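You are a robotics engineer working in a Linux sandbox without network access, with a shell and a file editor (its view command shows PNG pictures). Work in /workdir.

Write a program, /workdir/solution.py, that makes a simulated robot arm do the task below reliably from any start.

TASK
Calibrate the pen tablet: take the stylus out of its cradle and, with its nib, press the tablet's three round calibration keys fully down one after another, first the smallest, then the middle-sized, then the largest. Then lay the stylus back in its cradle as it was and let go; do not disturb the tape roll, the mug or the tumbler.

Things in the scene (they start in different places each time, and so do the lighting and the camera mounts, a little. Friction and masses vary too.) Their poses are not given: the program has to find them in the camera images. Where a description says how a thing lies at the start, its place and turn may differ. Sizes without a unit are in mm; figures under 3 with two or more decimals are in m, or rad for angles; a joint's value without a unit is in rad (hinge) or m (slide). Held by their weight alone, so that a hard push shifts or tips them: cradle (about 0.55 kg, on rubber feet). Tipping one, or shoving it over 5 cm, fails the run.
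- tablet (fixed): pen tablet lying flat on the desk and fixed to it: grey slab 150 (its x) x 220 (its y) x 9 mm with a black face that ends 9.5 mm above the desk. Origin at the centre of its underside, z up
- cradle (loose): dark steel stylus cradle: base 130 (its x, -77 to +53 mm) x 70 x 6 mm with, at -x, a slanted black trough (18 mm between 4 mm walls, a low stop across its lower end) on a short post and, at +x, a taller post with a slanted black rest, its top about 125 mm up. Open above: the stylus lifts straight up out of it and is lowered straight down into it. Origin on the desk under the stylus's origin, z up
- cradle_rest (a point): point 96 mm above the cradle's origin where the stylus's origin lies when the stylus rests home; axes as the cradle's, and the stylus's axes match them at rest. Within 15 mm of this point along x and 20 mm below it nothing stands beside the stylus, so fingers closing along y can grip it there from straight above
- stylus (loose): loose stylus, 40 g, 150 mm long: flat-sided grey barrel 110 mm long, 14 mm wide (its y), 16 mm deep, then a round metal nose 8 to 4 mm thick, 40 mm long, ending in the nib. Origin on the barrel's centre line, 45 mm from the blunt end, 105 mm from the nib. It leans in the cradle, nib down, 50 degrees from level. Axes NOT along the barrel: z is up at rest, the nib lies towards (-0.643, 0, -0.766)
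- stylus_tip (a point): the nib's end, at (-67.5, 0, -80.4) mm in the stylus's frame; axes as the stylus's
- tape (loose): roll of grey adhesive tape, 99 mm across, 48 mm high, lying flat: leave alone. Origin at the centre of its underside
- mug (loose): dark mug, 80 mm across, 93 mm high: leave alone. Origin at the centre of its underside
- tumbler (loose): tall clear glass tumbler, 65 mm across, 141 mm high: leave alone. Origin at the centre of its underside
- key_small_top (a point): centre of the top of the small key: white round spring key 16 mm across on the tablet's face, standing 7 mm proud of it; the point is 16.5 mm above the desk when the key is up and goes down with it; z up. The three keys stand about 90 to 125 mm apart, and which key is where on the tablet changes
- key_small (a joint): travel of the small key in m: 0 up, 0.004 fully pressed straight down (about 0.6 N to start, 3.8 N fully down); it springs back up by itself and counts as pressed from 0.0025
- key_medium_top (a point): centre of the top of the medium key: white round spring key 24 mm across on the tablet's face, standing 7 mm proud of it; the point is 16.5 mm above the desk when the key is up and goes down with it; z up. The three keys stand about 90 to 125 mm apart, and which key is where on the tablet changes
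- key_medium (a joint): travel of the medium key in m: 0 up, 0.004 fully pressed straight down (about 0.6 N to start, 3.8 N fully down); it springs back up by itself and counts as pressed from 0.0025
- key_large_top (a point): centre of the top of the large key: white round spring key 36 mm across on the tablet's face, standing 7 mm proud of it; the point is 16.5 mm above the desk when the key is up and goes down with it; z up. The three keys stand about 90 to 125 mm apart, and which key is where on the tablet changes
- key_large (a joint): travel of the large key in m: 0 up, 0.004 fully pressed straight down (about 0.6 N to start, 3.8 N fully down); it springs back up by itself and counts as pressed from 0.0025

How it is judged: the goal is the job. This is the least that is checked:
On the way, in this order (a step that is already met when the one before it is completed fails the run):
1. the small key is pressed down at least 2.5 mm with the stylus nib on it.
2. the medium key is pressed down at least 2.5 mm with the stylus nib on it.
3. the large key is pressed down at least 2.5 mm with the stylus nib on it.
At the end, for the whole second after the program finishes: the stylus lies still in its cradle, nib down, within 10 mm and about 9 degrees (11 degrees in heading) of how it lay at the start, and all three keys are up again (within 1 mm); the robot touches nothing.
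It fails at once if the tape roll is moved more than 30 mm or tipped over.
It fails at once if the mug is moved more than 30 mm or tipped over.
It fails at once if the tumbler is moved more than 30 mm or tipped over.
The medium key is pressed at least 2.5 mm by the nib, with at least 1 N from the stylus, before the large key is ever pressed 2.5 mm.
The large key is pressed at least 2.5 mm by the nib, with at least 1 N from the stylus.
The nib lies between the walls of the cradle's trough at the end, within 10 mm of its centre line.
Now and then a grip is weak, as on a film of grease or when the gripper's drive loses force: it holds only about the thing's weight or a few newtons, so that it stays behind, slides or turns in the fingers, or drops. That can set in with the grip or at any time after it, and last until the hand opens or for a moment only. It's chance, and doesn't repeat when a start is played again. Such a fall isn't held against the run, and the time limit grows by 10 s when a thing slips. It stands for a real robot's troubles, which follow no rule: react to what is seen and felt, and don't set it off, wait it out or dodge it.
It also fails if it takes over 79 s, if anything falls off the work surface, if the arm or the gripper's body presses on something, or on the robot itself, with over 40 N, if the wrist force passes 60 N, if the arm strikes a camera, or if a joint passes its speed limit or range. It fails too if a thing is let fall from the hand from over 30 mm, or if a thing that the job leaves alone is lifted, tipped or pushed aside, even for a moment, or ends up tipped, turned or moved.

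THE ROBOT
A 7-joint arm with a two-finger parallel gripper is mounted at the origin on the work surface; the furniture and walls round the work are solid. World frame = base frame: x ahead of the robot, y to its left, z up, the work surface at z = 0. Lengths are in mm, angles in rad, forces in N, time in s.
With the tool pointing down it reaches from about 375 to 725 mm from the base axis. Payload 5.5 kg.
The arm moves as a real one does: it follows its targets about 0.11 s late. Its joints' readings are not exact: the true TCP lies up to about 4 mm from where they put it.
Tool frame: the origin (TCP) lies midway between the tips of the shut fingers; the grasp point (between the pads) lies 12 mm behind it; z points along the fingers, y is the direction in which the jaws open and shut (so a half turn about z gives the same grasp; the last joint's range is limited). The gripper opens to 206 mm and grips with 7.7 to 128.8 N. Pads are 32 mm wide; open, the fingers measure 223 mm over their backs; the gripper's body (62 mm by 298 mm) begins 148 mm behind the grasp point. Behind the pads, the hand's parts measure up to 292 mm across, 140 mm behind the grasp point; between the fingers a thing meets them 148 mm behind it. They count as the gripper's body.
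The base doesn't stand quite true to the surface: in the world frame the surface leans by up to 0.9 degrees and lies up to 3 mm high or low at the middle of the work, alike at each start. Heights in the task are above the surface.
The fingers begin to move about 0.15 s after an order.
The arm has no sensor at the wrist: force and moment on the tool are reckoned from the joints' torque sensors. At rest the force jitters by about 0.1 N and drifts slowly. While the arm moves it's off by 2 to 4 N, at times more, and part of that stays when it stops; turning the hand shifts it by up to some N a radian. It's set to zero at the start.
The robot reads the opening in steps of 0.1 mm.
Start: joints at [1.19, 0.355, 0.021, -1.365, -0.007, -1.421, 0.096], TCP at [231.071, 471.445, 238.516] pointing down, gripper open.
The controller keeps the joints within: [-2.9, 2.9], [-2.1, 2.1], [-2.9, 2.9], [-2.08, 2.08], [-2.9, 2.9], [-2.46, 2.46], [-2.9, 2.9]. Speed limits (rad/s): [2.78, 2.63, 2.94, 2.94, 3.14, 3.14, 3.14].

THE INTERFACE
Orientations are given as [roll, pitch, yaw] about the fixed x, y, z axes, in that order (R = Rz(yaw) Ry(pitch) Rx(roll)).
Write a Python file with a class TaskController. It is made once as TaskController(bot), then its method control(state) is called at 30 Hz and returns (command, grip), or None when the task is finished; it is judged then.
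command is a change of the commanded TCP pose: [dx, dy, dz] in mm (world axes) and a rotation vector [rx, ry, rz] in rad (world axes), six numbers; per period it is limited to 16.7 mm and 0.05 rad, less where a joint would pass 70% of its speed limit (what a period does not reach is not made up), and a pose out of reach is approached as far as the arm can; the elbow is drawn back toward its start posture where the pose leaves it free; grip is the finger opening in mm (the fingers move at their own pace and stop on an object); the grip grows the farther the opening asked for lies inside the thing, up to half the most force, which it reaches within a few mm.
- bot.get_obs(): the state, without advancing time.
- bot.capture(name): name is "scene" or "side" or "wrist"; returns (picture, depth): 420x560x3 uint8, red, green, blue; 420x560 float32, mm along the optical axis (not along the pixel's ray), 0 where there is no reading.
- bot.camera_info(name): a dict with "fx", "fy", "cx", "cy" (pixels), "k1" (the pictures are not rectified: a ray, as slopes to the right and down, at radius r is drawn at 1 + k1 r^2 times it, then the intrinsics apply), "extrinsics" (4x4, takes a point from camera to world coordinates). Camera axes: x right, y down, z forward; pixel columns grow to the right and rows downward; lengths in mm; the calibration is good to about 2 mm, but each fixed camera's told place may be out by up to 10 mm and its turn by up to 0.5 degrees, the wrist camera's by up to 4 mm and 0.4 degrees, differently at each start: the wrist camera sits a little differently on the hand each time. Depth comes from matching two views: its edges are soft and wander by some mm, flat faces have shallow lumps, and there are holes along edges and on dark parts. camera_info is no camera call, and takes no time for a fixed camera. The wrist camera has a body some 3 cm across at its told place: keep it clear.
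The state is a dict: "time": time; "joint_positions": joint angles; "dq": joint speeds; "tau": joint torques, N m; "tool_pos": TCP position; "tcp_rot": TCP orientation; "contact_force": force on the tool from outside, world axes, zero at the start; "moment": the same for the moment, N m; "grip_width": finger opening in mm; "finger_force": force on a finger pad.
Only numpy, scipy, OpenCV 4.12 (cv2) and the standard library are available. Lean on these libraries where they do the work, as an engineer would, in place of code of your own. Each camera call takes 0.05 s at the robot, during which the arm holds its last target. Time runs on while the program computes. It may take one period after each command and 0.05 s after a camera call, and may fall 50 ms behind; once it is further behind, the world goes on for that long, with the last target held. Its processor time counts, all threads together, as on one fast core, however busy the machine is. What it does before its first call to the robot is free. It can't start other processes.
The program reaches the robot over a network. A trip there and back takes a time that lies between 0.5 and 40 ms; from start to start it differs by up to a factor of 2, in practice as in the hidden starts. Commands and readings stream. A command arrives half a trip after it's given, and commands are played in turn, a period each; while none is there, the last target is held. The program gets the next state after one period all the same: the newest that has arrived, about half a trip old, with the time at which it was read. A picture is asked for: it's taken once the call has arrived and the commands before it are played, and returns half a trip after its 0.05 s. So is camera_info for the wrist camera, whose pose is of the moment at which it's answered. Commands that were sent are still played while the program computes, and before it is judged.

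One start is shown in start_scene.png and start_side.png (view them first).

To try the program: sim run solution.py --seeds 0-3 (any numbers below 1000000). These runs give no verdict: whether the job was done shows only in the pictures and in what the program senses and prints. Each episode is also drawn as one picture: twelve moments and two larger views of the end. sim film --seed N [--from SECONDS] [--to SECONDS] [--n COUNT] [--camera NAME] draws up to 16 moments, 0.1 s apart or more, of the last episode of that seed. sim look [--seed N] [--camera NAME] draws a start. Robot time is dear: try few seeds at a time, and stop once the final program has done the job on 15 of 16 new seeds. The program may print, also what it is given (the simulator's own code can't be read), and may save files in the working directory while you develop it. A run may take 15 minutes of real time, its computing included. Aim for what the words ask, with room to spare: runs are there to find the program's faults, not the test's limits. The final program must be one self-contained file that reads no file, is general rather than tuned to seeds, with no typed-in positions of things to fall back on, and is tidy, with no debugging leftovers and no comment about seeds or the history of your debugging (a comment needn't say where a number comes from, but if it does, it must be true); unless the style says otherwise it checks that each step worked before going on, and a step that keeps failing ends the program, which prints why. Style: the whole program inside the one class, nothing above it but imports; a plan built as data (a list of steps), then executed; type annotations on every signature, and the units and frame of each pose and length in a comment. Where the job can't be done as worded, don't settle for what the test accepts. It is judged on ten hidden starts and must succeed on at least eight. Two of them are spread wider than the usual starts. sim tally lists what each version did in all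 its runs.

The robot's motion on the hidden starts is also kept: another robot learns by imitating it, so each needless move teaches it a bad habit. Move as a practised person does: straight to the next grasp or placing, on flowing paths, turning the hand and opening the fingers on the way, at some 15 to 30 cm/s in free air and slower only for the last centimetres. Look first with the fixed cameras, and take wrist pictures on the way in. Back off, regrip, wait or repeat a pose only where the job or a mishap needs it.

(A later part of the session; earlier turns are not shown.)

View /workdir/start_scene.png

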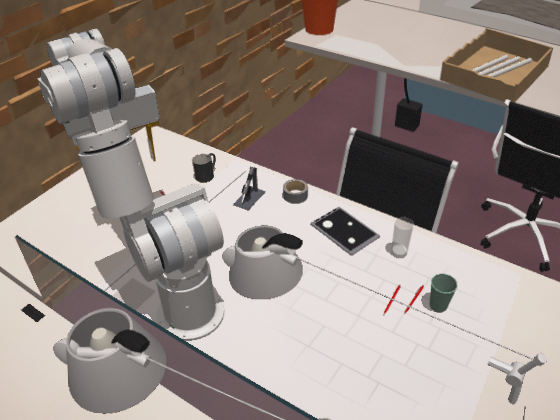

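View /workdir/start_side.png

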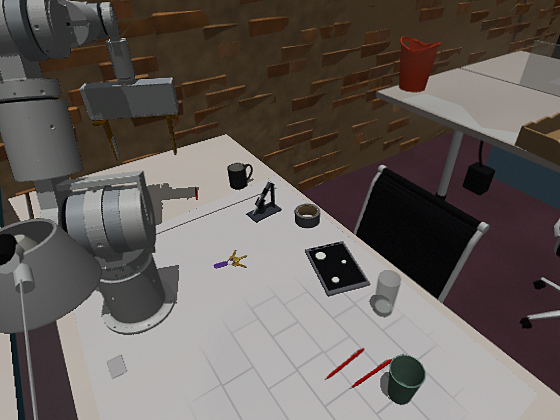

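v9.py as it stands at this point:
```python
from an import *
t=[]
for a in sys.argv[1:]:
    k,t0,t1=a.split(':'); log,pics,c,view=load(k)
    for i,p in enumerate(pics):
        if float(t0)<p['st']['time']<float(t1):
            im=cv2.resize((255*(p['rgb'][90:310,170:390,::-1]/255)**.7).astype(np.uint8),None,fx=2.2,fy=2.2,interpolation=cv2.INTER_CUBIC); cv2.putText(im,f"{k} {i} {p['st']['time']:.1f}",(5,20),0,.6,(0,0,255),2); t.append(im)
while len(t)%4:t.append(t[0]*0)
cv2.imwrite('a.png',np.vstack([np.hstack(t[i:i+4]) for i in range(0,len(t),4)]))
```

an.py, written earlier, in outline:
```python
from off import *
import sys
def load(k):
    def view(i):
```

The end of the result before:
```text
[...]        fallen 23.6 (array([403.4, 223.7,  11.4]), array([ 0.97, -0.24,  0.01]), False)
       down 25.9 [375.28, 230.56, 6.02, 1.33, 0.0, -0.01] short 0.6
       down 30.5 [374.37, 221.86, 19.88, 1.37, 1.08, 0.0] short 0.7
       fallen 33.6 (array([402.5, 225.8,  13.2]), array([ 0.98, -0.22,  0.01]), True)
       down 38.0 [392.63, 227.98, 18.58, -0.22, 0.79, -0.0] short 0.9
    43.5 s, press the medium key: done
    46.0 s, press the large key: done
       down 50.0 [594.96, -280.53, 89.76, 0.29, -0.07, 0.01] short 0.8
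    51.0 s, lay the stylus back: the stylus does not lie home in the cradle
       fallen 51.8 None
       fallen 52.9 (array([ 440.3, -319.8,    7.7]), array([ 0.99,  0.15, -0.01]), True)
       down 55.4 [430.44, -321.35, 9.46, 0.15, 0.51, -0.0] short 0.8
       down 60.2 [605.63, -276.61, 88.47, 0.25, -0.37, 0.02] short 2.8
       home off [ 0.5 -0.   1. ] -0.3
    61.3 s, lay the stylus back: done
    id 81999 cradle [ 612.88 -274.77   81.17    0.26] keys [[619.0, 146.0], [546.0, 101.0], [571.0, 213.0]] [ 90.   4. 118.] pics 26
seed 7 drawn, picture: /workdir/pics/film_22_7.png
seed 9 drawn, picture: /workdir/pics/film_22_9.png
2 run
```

```bash
cd /workdir; python3 an.py 80260 81999 | cut -c1-120; python3 v9.py 80260:4:8 81999:38:61
python3 - <<'E'
from an import *
for k,spans in (('80260',((4.5,5.4),)),('81999',((49.6,50.7),(59.9,60.8)))):
  log,*_=load(k)
  for a,b in spans:
    for st,S,g in log[::2]:
        if a<st['time']<b: print(round(st['time'],2),st['tool_pos'],S[2,3].round(1),st['contact_force'],round(st['grip_width'],1),round(st['finger_force']),g)
    print()
plot(log,0,99,'c.png')
E
```

View /workdir/a.png

View /workdir/c.png

```text
80260 [ 2.35 -0.33  0.  ]
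3 2.95 0.075 [518.45 -44.77  82.87  13.05] None None [array([478.7, 162. ,  18.7,  16.3]), array([489.4, 282.7,  19.7,  
4 4.59 0.075 [519.2  -45.76  83.31  12.93] [  0.34 -14.33  49.52] [  0.75 -16.31  48.66] [array([480. , 161.3,  19.2,  1
5 5.3 0.075 [521.37 -45.27  82.48  13.14] [  0.34 -14.33  49.52] [  0.18 -11.63  52.96] [array([479.4, 161.3,  18.5,  16
6 6.04 0.075 [518.52 -45.37  82.84  12.93] [ 0.1  -9.83 53.24] [  0.38 -11.83  52.38] [array([478.8, 161.7,  18.8,  15.9
7 6.32 0.075 [519.23 -45.51  83.1   12.72] [ 0.1  -9.83 53.24] [  0.36 -11.83  52.96] [array([479. , 161.5,  19.1,  15.9
8 7.06 0.075 [518.85 -48.17  83.29  12.87] [ 0.1  -9.83 53.24] [  0.53 -12.03  52.38] [array([479.6, 156.8,  18.6,  16.6
9 9.17 0.075 [519.76 -46.05  82.78  13.  ] [ 0.1  -9.83 53.24] [  0.52 -12.03  52.67] [array([490.1, 279.4,  18.3,  23.7
10 11.57 0.067 [519.4  -45.27  83.86  12.65] None None [array([480.1, 157.4,  18.5,  16.4]), array([491.1, 278.2,  18.7,
11 14.5 0.067 [521.12 -44.31  84.26  12.68] [ 9.96 -1.23 -0.02] [ 9.46 -1.5  -2.03] []
12 15.37 0.067 [519.62 -45.84  81.91  12.88] [ 9.96 -1.23 -0.02] [ 8.72 -1.78 -2.03] [array([490.2, 279.8,  18.1,  23.9]
13 20.69 0.067 - None None []
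14 23.73 0.067 - [10.99 -3.66 45.85] [ 9.78 -5.63 44.13] []
15 24.62 0.067 - [10.99 -3.66 45.85] [ 9.6  -5.45 44.42] []
16 26.96 0.067 - [10.99 -3.66 45.85] [ 9.6  -5.45 44.13] [array([481.8, 154.4,  18.5,  16.8]), array([492.9, 274.9,  18.
17 27.89 0.067 - [10.99 -3.66 45.85] [ 9.42 -5.27 44.42] [array([489.2, 277.2,  19.7,  24.3]), array([555.7, 224.1,  19.
18 30.16 0.067 - [10.99 -3.66 45.85] [ 9.42 -5.27 44.42] []
19 33.66 0.067 [518.93 -44.3   82.92  12.78] [10.99 -3.66 45.85] [ 9.59 -5.09 44.42] [array([479.1, 162.3,  18.8,  16.5]
20 35.96 0.075 [519.24 -45.43  82.58  13.23] None None [array([479.6, 161.5,  18.5,  16.6]), array([490.4, 282. ,  19.5,
 end [ 0.5   0.75 -0.  ]
81999 [-1.02  1.26  0.  ]
3 4.12 0.075 [ 604.21 -277.1    80.95   16.53] None None [array([547.6, 105. ,  19.9,  24.3])]
4 5.83 0.075 [ 604.39 -277.6    81.25   16.81] [  0.38 -15.23  50.15] [ -0.34 -17.11  50.44] []
5 6.53 0.075 [ 604.47 -277.49   80.48   16.94] [  0.38 -15.23  50.15] [ -0.13 -16.96  49.86] []
6 8.14 0.075 - [  0.38 -15.23  50.15] [ -0.13 -16.96  49.86] [array([618.6, 146.2,  18.2,  16.5]), array([573.3, 213.4, 
7 10.45 0.067 - [  0.38 -15.23  50.15] [ -0.33 -17.12  50.15] []
8 12.98 0.067 [ 602.02 -275.65   80.78   16.65] None None [array([619.2, 146.9,  17.9,  15.9]), array([546.3, 101.3,  18
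9 15.86 0.067 - None None [array([618.9, 146.3,  19.3,  16.1]), array([572.1, 214. ,  20.5,  33.9])]
10 23.61 0.067 - None None [array([619.7, 144.9,  17.7,  16.3]), array([546.7,  99.3,  17.6,  24.1]), array([571.8, 211.
11 25.93 0.067 - None None [array([571.7, 209.2,  19.9,  36.1])]
12 33.58 0.067 - None None [array([619.7, 144.9,  17.6,  16.3]), array([546.7,  99.3,  17.7,  24.1]), array([571.8, 211.
13 38.24 0.067 - [10.89 -4.1  45.9 ] [10.92 -5.87 43.89] []
14 39.14 0.067 - [10.89 -4.1  45.9 ] [10.91 -5.87 44.18] []
15 40.74 0.075 - [10.89 -4.1  45.9 ] [10.91 -5.87 44.18] [array([619.3, 144.4,  17. ,  16.2]), array([546.2,  98.8,  17.
16 41.48 0.075 - [10.89 -4.1  45.9 ] [10.92 -5.87 43.89] [array([617.9, 146.6,  18.6,  16.2]), array([545.1, 101. ,  18.
17 43.92 0.075 - [10.89 -4.1  45.9 ] [11.28 -5.86 43.89] [array([570.6, 212.9,  18. ,  36. ])]
18 48.67 0.075 [ 603.92 -277.29   81.09   16.42] [10.89 -4.1  45.9 ] [10.91 -5.87 44.18] []
19 50.98 0.075 [ 612.25 -275.02   80.79   15.37] None None []
20 51.8 0.075 [ 612.38 -274.96   81.22   14.96] None None []
21 52.86 0.067 [ 612.59 -274.58   81.2    15.45] None None []
22 55.64 0.067 [ 613.13 -275.27   82.5    15.22] [ 9.92 -3.07 28.63] [10.46 -3.65 28.92] []
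23 56.54 0.067 [ 613.2  -275.01   80.45   15.09] [ 9.92 -3.07 28.63] [10.02 -3.41 28.92] []
24 59.04 0.067 [ 611.52 -275.14   81.23   14.98] [ 9.92 -3.07 28.63] [10.12 -3.75 28.63] []
25 61.31 0.067 [ 612.14 -274.85   80.95   15.29] None None []
 end [1.5  0.23 0.57]
4.53 [518.6  -45.35  81.14] 82.7 [ 0.13 -1.65  0.78] 24.3 0 0.0
4.59 [518.55 -45.32  81.42] 82.8 [-0.15 -1.31  0.23] 13.7 64 0.0
4.73 [518.9  -45.16  82.56] 84.3 [ 0.07 -1.03  0.22] 13.7 64 0.0
4.8 [519.19 -45.33  83.1 ] 88.9 [-0.48 -1.31  0.05] 13.7 64 0.0
4.87 [519.95 -45.66  84.18] 96.8 [ 0.4  -1.1  -0.76] 13.7 64 0.0
4.93 [518.38 -45.65  86.9 ] 107.1 [ 1.12 -2.08 -2.48] 13.9 27 0.0
5.0 [515.27 -45.35  93.3 ] 118.2 [-0.78 -1.41 -2.24] 14.0 4 0.0
5.07 [515.46 -45.29 103.58] 128.4 [-1.82 -0.86 -1.43] 13.7 63 0.0
5.13 [517.52 -45.36 115.68] 136.3 [-0.5  -1.18  0.01] 13.7 64 0.0
5.2 [519.46 -45.41 127.29] 140.9 [-0.8  -1.45 -0.05] 13.7 64 0.0
5.27 [520.89 -45.18 136.54] 142.5 [-0.79 -2.52  0.8 ] 13.7 64 0.0

49.64 [ 594.53 -279.84   94.36] 92.6 [-2.72 -1.05  0.03] 13.4 64 0.0
49.71 [ 594.95 -280.86   94.13] 91.5 [-2.44 -1.28 -0.09] 13.4 64 0.0
49.77 [ 595.28 -281.24   93.61] 90.4 [-2.81 -1.35 -0.15] 13.4 64 0.0
49.84 [ 595.47 -280.96   92.79] 89.8 [-2.39 -1.28  0.19] 13.4 64 0.0
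49.91 [ 595.42 -280.54   91.62] 89.8 [-2.74 -1.7   0.07] 13.4 64 0.0
49.98 [ 595.09 -280.21   90.53] 89.8 [-2.71 -1.68 -0.09] 13.4 64 50.0
50.04 [ 594.84 -280.06   90.02] 89.8 [-2.66 -1.64  0.14] 13.4 64 50.0
50.11 [ 594.94 -280.14   89.94] 89.8 [-2.53 -1.8   0.35] 13.4 64 50.0
50.17 [ 595.11 -280.24   89.9 ] 89.8 [-2.6  -1.55  0.76] 17.4 0 50.0
50.24 [ 595.25 -280.3    89.86] 89.8 [-2.76 -1.68  0.83] 31.0 0 50.0
50.31 [ 595.19 -280.27   89.69] 91.1 [-2.66 -1.8   0.58] 44.5 0 50.0
50.38 [ 595.05 -280.17   89.48] 95.2 [-2.6  -1.66  0.43] 48.7 0 50.0
50.44 [ 595.19 -280.2    89.44] 102.4 [-2.63 -1.8   0.61] 49.6 0 50.0
50.51 [ 593.71 -279.48   90.2 ] 112.1 [-1.16 -2.03 -2.27] 50.0 0 50.0
50.58 [ 590.99 -278.19   95.17] 123.3 [-3.02 -0.98 -4.51] 50.0 0 50.0
50.64 [ 591.14 -278.24  105.35] 134.5 [-2.35 -0.7  -3.29] 50.0 0 50.0

59.91 [ 604.44 -276.09   94.33] 92.9 [-2.26 -1.25 -1.15] 13.3 64 0.0
59.98 [ 605.41 -276.39   93.73] 91.8 [-2.18 -1.14 -0.73] 13.3 64 0.0
60.04 [ 606.34 -276.63   93.73] 90.7 [-2.41 -0.79 -0.79] 13.3 64 0.0
60.11 [ 606.93 -276.78   93.5 ] 89.7 [-2.47 -0.96 -0.85] 13.3 64 0.0
60.17 [ 606.91 -276.74   92.6 ] 88.6 [-2.93 -1.35  0.35] 13.3 64 0.0
60.24 [ 606.41 -276.72   91.23] 91.9 [-5.03 -2.74  4.72] 13.3 64 50.0
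60.31 [ 605.74 -276.7    89.92] 91.9 [-5.04 -2.53  2.95] 13.3 64 50.0
60.38 [ 605.55 -276.8    89.84] 91.9 [-2.9  -2.22  1.16] 13.3 64 50.0
60.44 [ 605.55 -276.62   89.85] 91.9 [-1.84 -1.89  0.33] 17.3 0 50.0
60.51 [ 605.32 -276.07   89.78] 92.0 [-1.57 -2.08 -0.12] 30.9 0 50.0
60.58 [ 604.79 -275.44   89.76] 93.5 [-1.41 -1.68 -0.18] 44.5 0 50.0
60.64 [ 604.75 -275.38   90.16] 98.0 [-1.21 -1.76 -0.56] 48.7 0 50.0
60.71 [ 604.46 -275.17   90.97] 105.8 [-1.56 -2.24 -1.99] 49.6 0 50.0
60.77 [ 603.92 -274.37   93.93] 116.3 [-1.88 -1.94 -3.3 ] 50.0 0 50.0
```

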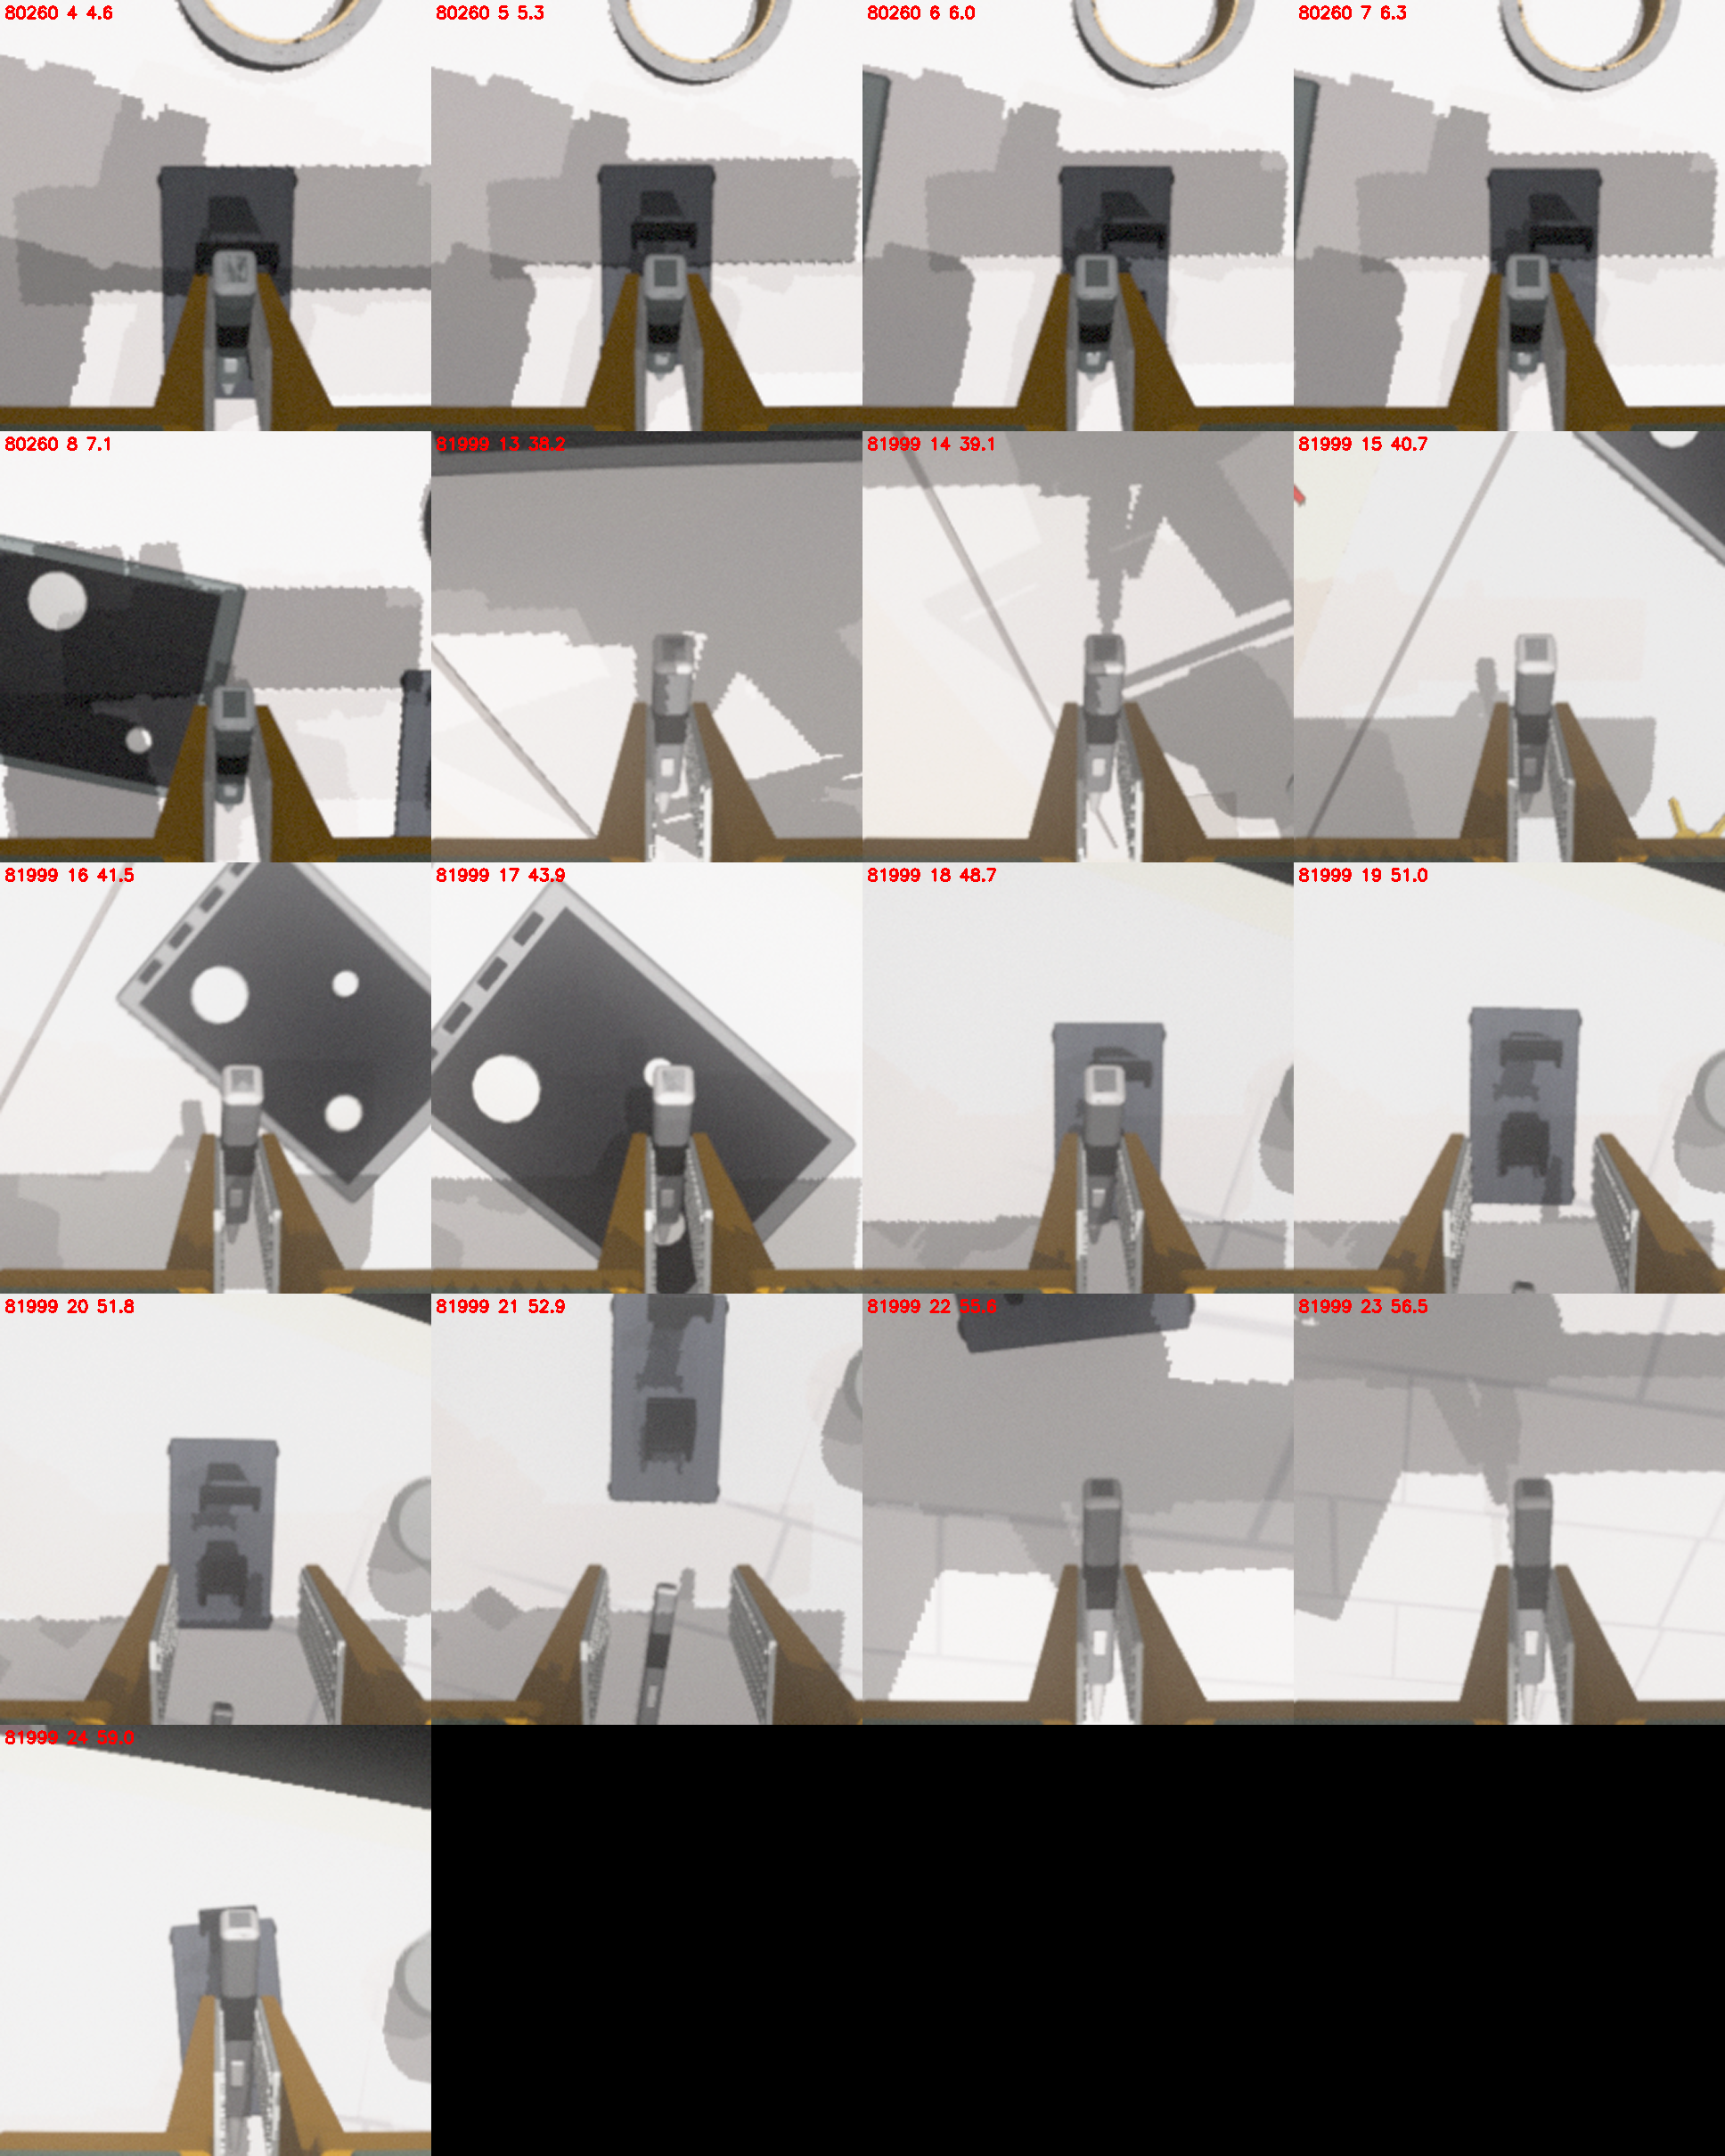

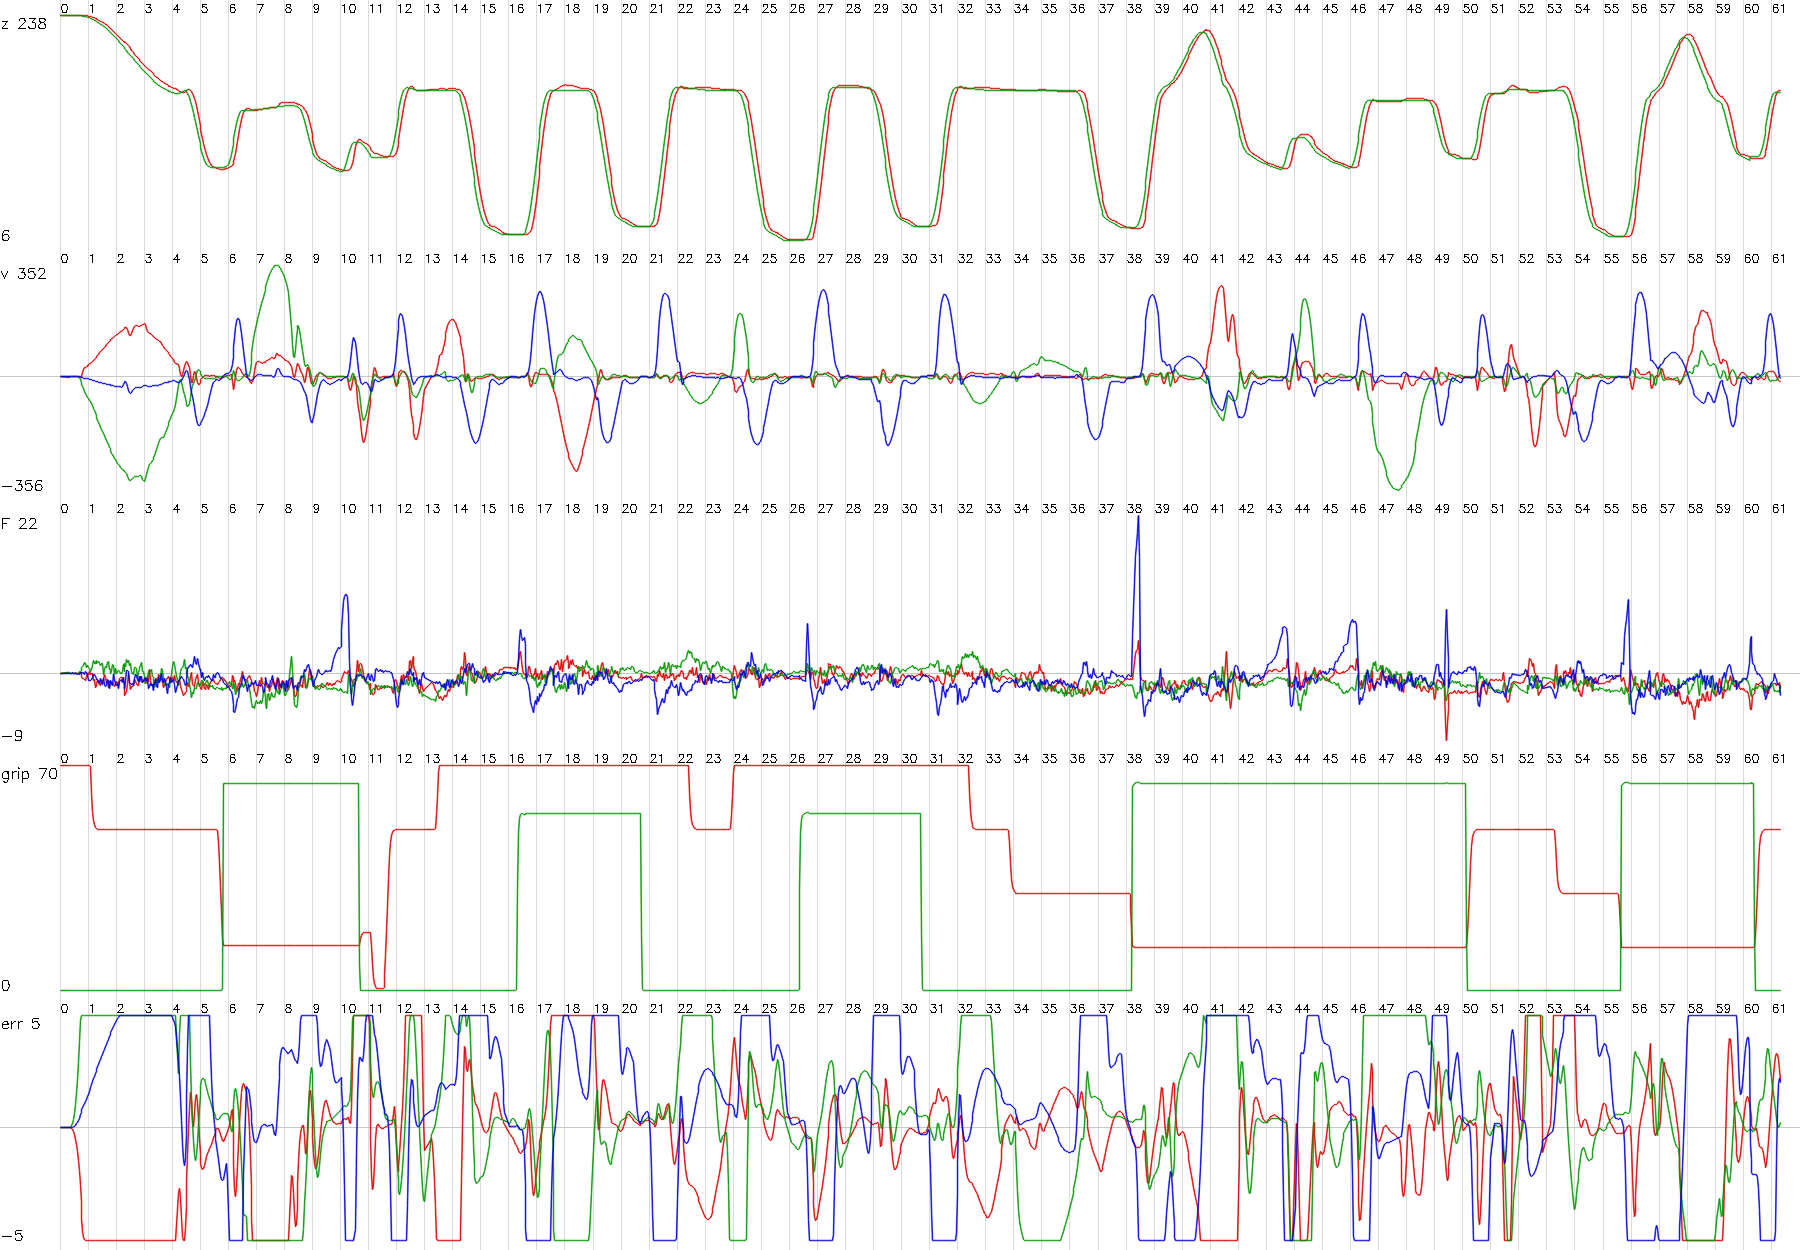

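```bash
cd /workdir; cat > lat.py <<'E'
from an import *
import glob,os
for f in sorted(glob.glob('d/r*.pkl'),key=os.path.getmtime)[-int(sys.argv[1]):]:
    log,pics,c,view=load(f[3:-4])
    for i in range(1,len(log)):
        if log[i-1][2]==0 and log[i][2]==50 and log[i][0]['grip_width']>12 or log[i-1][2]==50 and log[i][2]==0:
            S=log[i][1]; L=log[i-70:i]; r=[]
            for h in (45,35,28,22,16,10,5,1.5):
                j=max([j for j,l in enumerate(L) if l[0]['tool_pos'][2]>S[2,3]+h],default=0); r.append((L[j][0]['tool_pos']-S[:3,3])@S[:3,:2])
            F=np.array([l[0]['contact_force'] for l in log[i-30:i+12]]); r=np.array(r).round(1)
            print(f[3:-4],'seat' if log[i][2] else 'grip',round(log[i][0]['time']),'y',r[:,1],'x',r[:,0],abs(F-np.median(F,0)).max(0).round())
E
python3 lat.py 12
```

```text
63501 seat 14 y [-2.5 -1.6  0.1  1.3  1.3  0.7  0.2 -0. ] x [ 2.5  1.8  0.7  0.  -0.3 -0.4 -0.3 -0.2] [2. 1. 1.]
59127 seat 17 y [-1.7 -1.7 -1.7 -1.8 -1.7 -1.5 -1.3 -1.2] x [ 2.3  1.  -0.2 -0.8 -0.8 -0.6 -0.4 -0.3] [1. 2. 1.]
61679 seat 15 y [-1.8 -2.6 -1.5 -0.1  0.9  1.2  0.7  0.2] x [ 1.   0.1 -0.6 -0.6 -0.1  0.3  0.2 -0.1] [2. 2. 1.]
62328 grip 4 y [-1.2 -1.2 -1.3 -1.3 -1.3 -1.2 -1.  -0.8] x [-1.3 -1.4 -1.5 -1.7 -1.9 -2.2 -2.1 -1.7] [1. 1. 1.]
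62328 seat 15 y [-1.1 -0.8 -0.6 -0.3 -0.1  0.2  0.1  0.1] x [ 2.1  1.1  0.5 -0.8 -1.4 -2.   1.   0.5] [1. 1. 3.]
69611 grip 4 y [-1.3 -1.1 -0.9 -0.8 -0.8 -0.8 -0.9 -0.6] x [-1.  -1.4 -1.5 -1.7 -1.9 -2.3 -2.3 -1.8] [1. 2. 2.]
69611 seat 14 y [-2.7 -1.9 -1.4 -1.  -0.2  0.5  1.3 -0.7] x [ 4.5  1.5  0.3 -0.8 -2.  -2.2  1.1  0.4] [1. 1. 2.]
65041 grip 3 y [-1.1 -1.2 -1.2 -1.1 -0.9 -0.4 -0.1 -0.1] x [-1.6 -1.5 -1.6 -1.8 -2.  -2.3 -2.1 -1.6] [2. 2. 2.]
65041 seat 16 y [-3.9 -3.1 -0.6  0.6  2.2  2.6 -0.8 -0.5] x [ 1.5  1.   0.1 -0.3 -0.7 -0.6  1.1  0.6] [2. 2. 3.]
57782 grip 3 y [-0.1  0.4  0.4  0.2  0.  -0.5 -0.6 -0.8] x [ 0.3 -1.  -1.8 -2.2 -2.5 -2.8 -2.7 -2. ] [1. 1. 2.]
57782 seat 13 y [-3.6 -2.   0.4  1.9  2.3 -0.8 -0.3 -0.4] x [7.7 6.1 3.9 2.2 1.4 2.6 0.9 0.5] [2. 1. 1.]
57782 grip 16 y [-1.6 -0.6 -0.   0.1  0.1  0.2  0.3  0.2] x [-0.3 -0.6 -0.9 -1.1 -1.2 -1.2 -1.  -0.8] [2. 1. 3.]
57782 seat 24 y [-2.7 -2.2  0.   1.4  1.7 -0.9 -0.3 -0.4] x [ 0.5 -0.1 -0.8 -1.5 -1.7  0.8  0.   0.2] [1. 1. 2.]
57782 grip 26 y [1.3 2.  2.1 2.2 2.1 1.7 1.3 0.8] x [ 2.   1.3  1.   0.7  0.5  0.1 -0.2 -0.2] [2. 2. 2.]
57782 seat 36 y [-2.1 -3.1 -2.2 -1.1  1.1  2.3 -0.8 -0.4] x [ 1.4  0.7  0.  -0.6 -1.2 -1.1  1.2  0.6] [2. 1. 1.]
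59240 grip 4 y [-0.8 -0.3 -0.2 -0.3 -0.3 -0.3 -0.2 -0.1] x [ 0.  -1.1 -1.5 -1.6 -1.5 -1.3 -1.  -0.8] [3. 1. 1.]
59240 seat 42 y [-4.9 -2.6 -1.3 -0.   1.6  2.  -0.8 -0.5] x [ 5.6  3.6  2.6  1.7  0.4 -0.2  1.7  0.7] [ 3.  2. 13.]
80260 grip 4 y [-0.8 -1.3 -1.4 -1.4 -1.4 -1.5 -1.4 -1. ] x [ 0.6 -0.4 -0.7 -0.8 -0.8 -0.7 -0.7 -0.6] [1. 2. 2.]
80260 seat 35 y [ 1.6  0.8  0.3 -0.3 -0.5 -0.6 -0.8 -1.6] x [ 4.   3.   2.3  0.9  0.3 -0.7  1.2  1.3] [1. 1. 3.]
81999 grip 5 y [-0.9 -2.2 -2.6 -2.6 -2.3 -1.9 -1.5 -1.2] x [-0.2 -1.  -1.2 -1.1 -0.9 -0.7 -0.5 -0.4] [1. 3. 3.]
81999 seat 50 y [ 0.  -1.3 -2.  -2.5 -3.1 -3.1 -1.6  0.1] x [ 6.4  3.8  2.8  1.8  0.5 -0.8 -0.2  0.6] [7. 2. 9.]
81999 seat 60 y [ 2.7  1.7  0.8 -0.8 -1.3 -1.4 -1.3  0.5] x [20.1 16.5 14.1  9.1  6.7  2.9  1.5  1.7] [3. 2. 5.]
```

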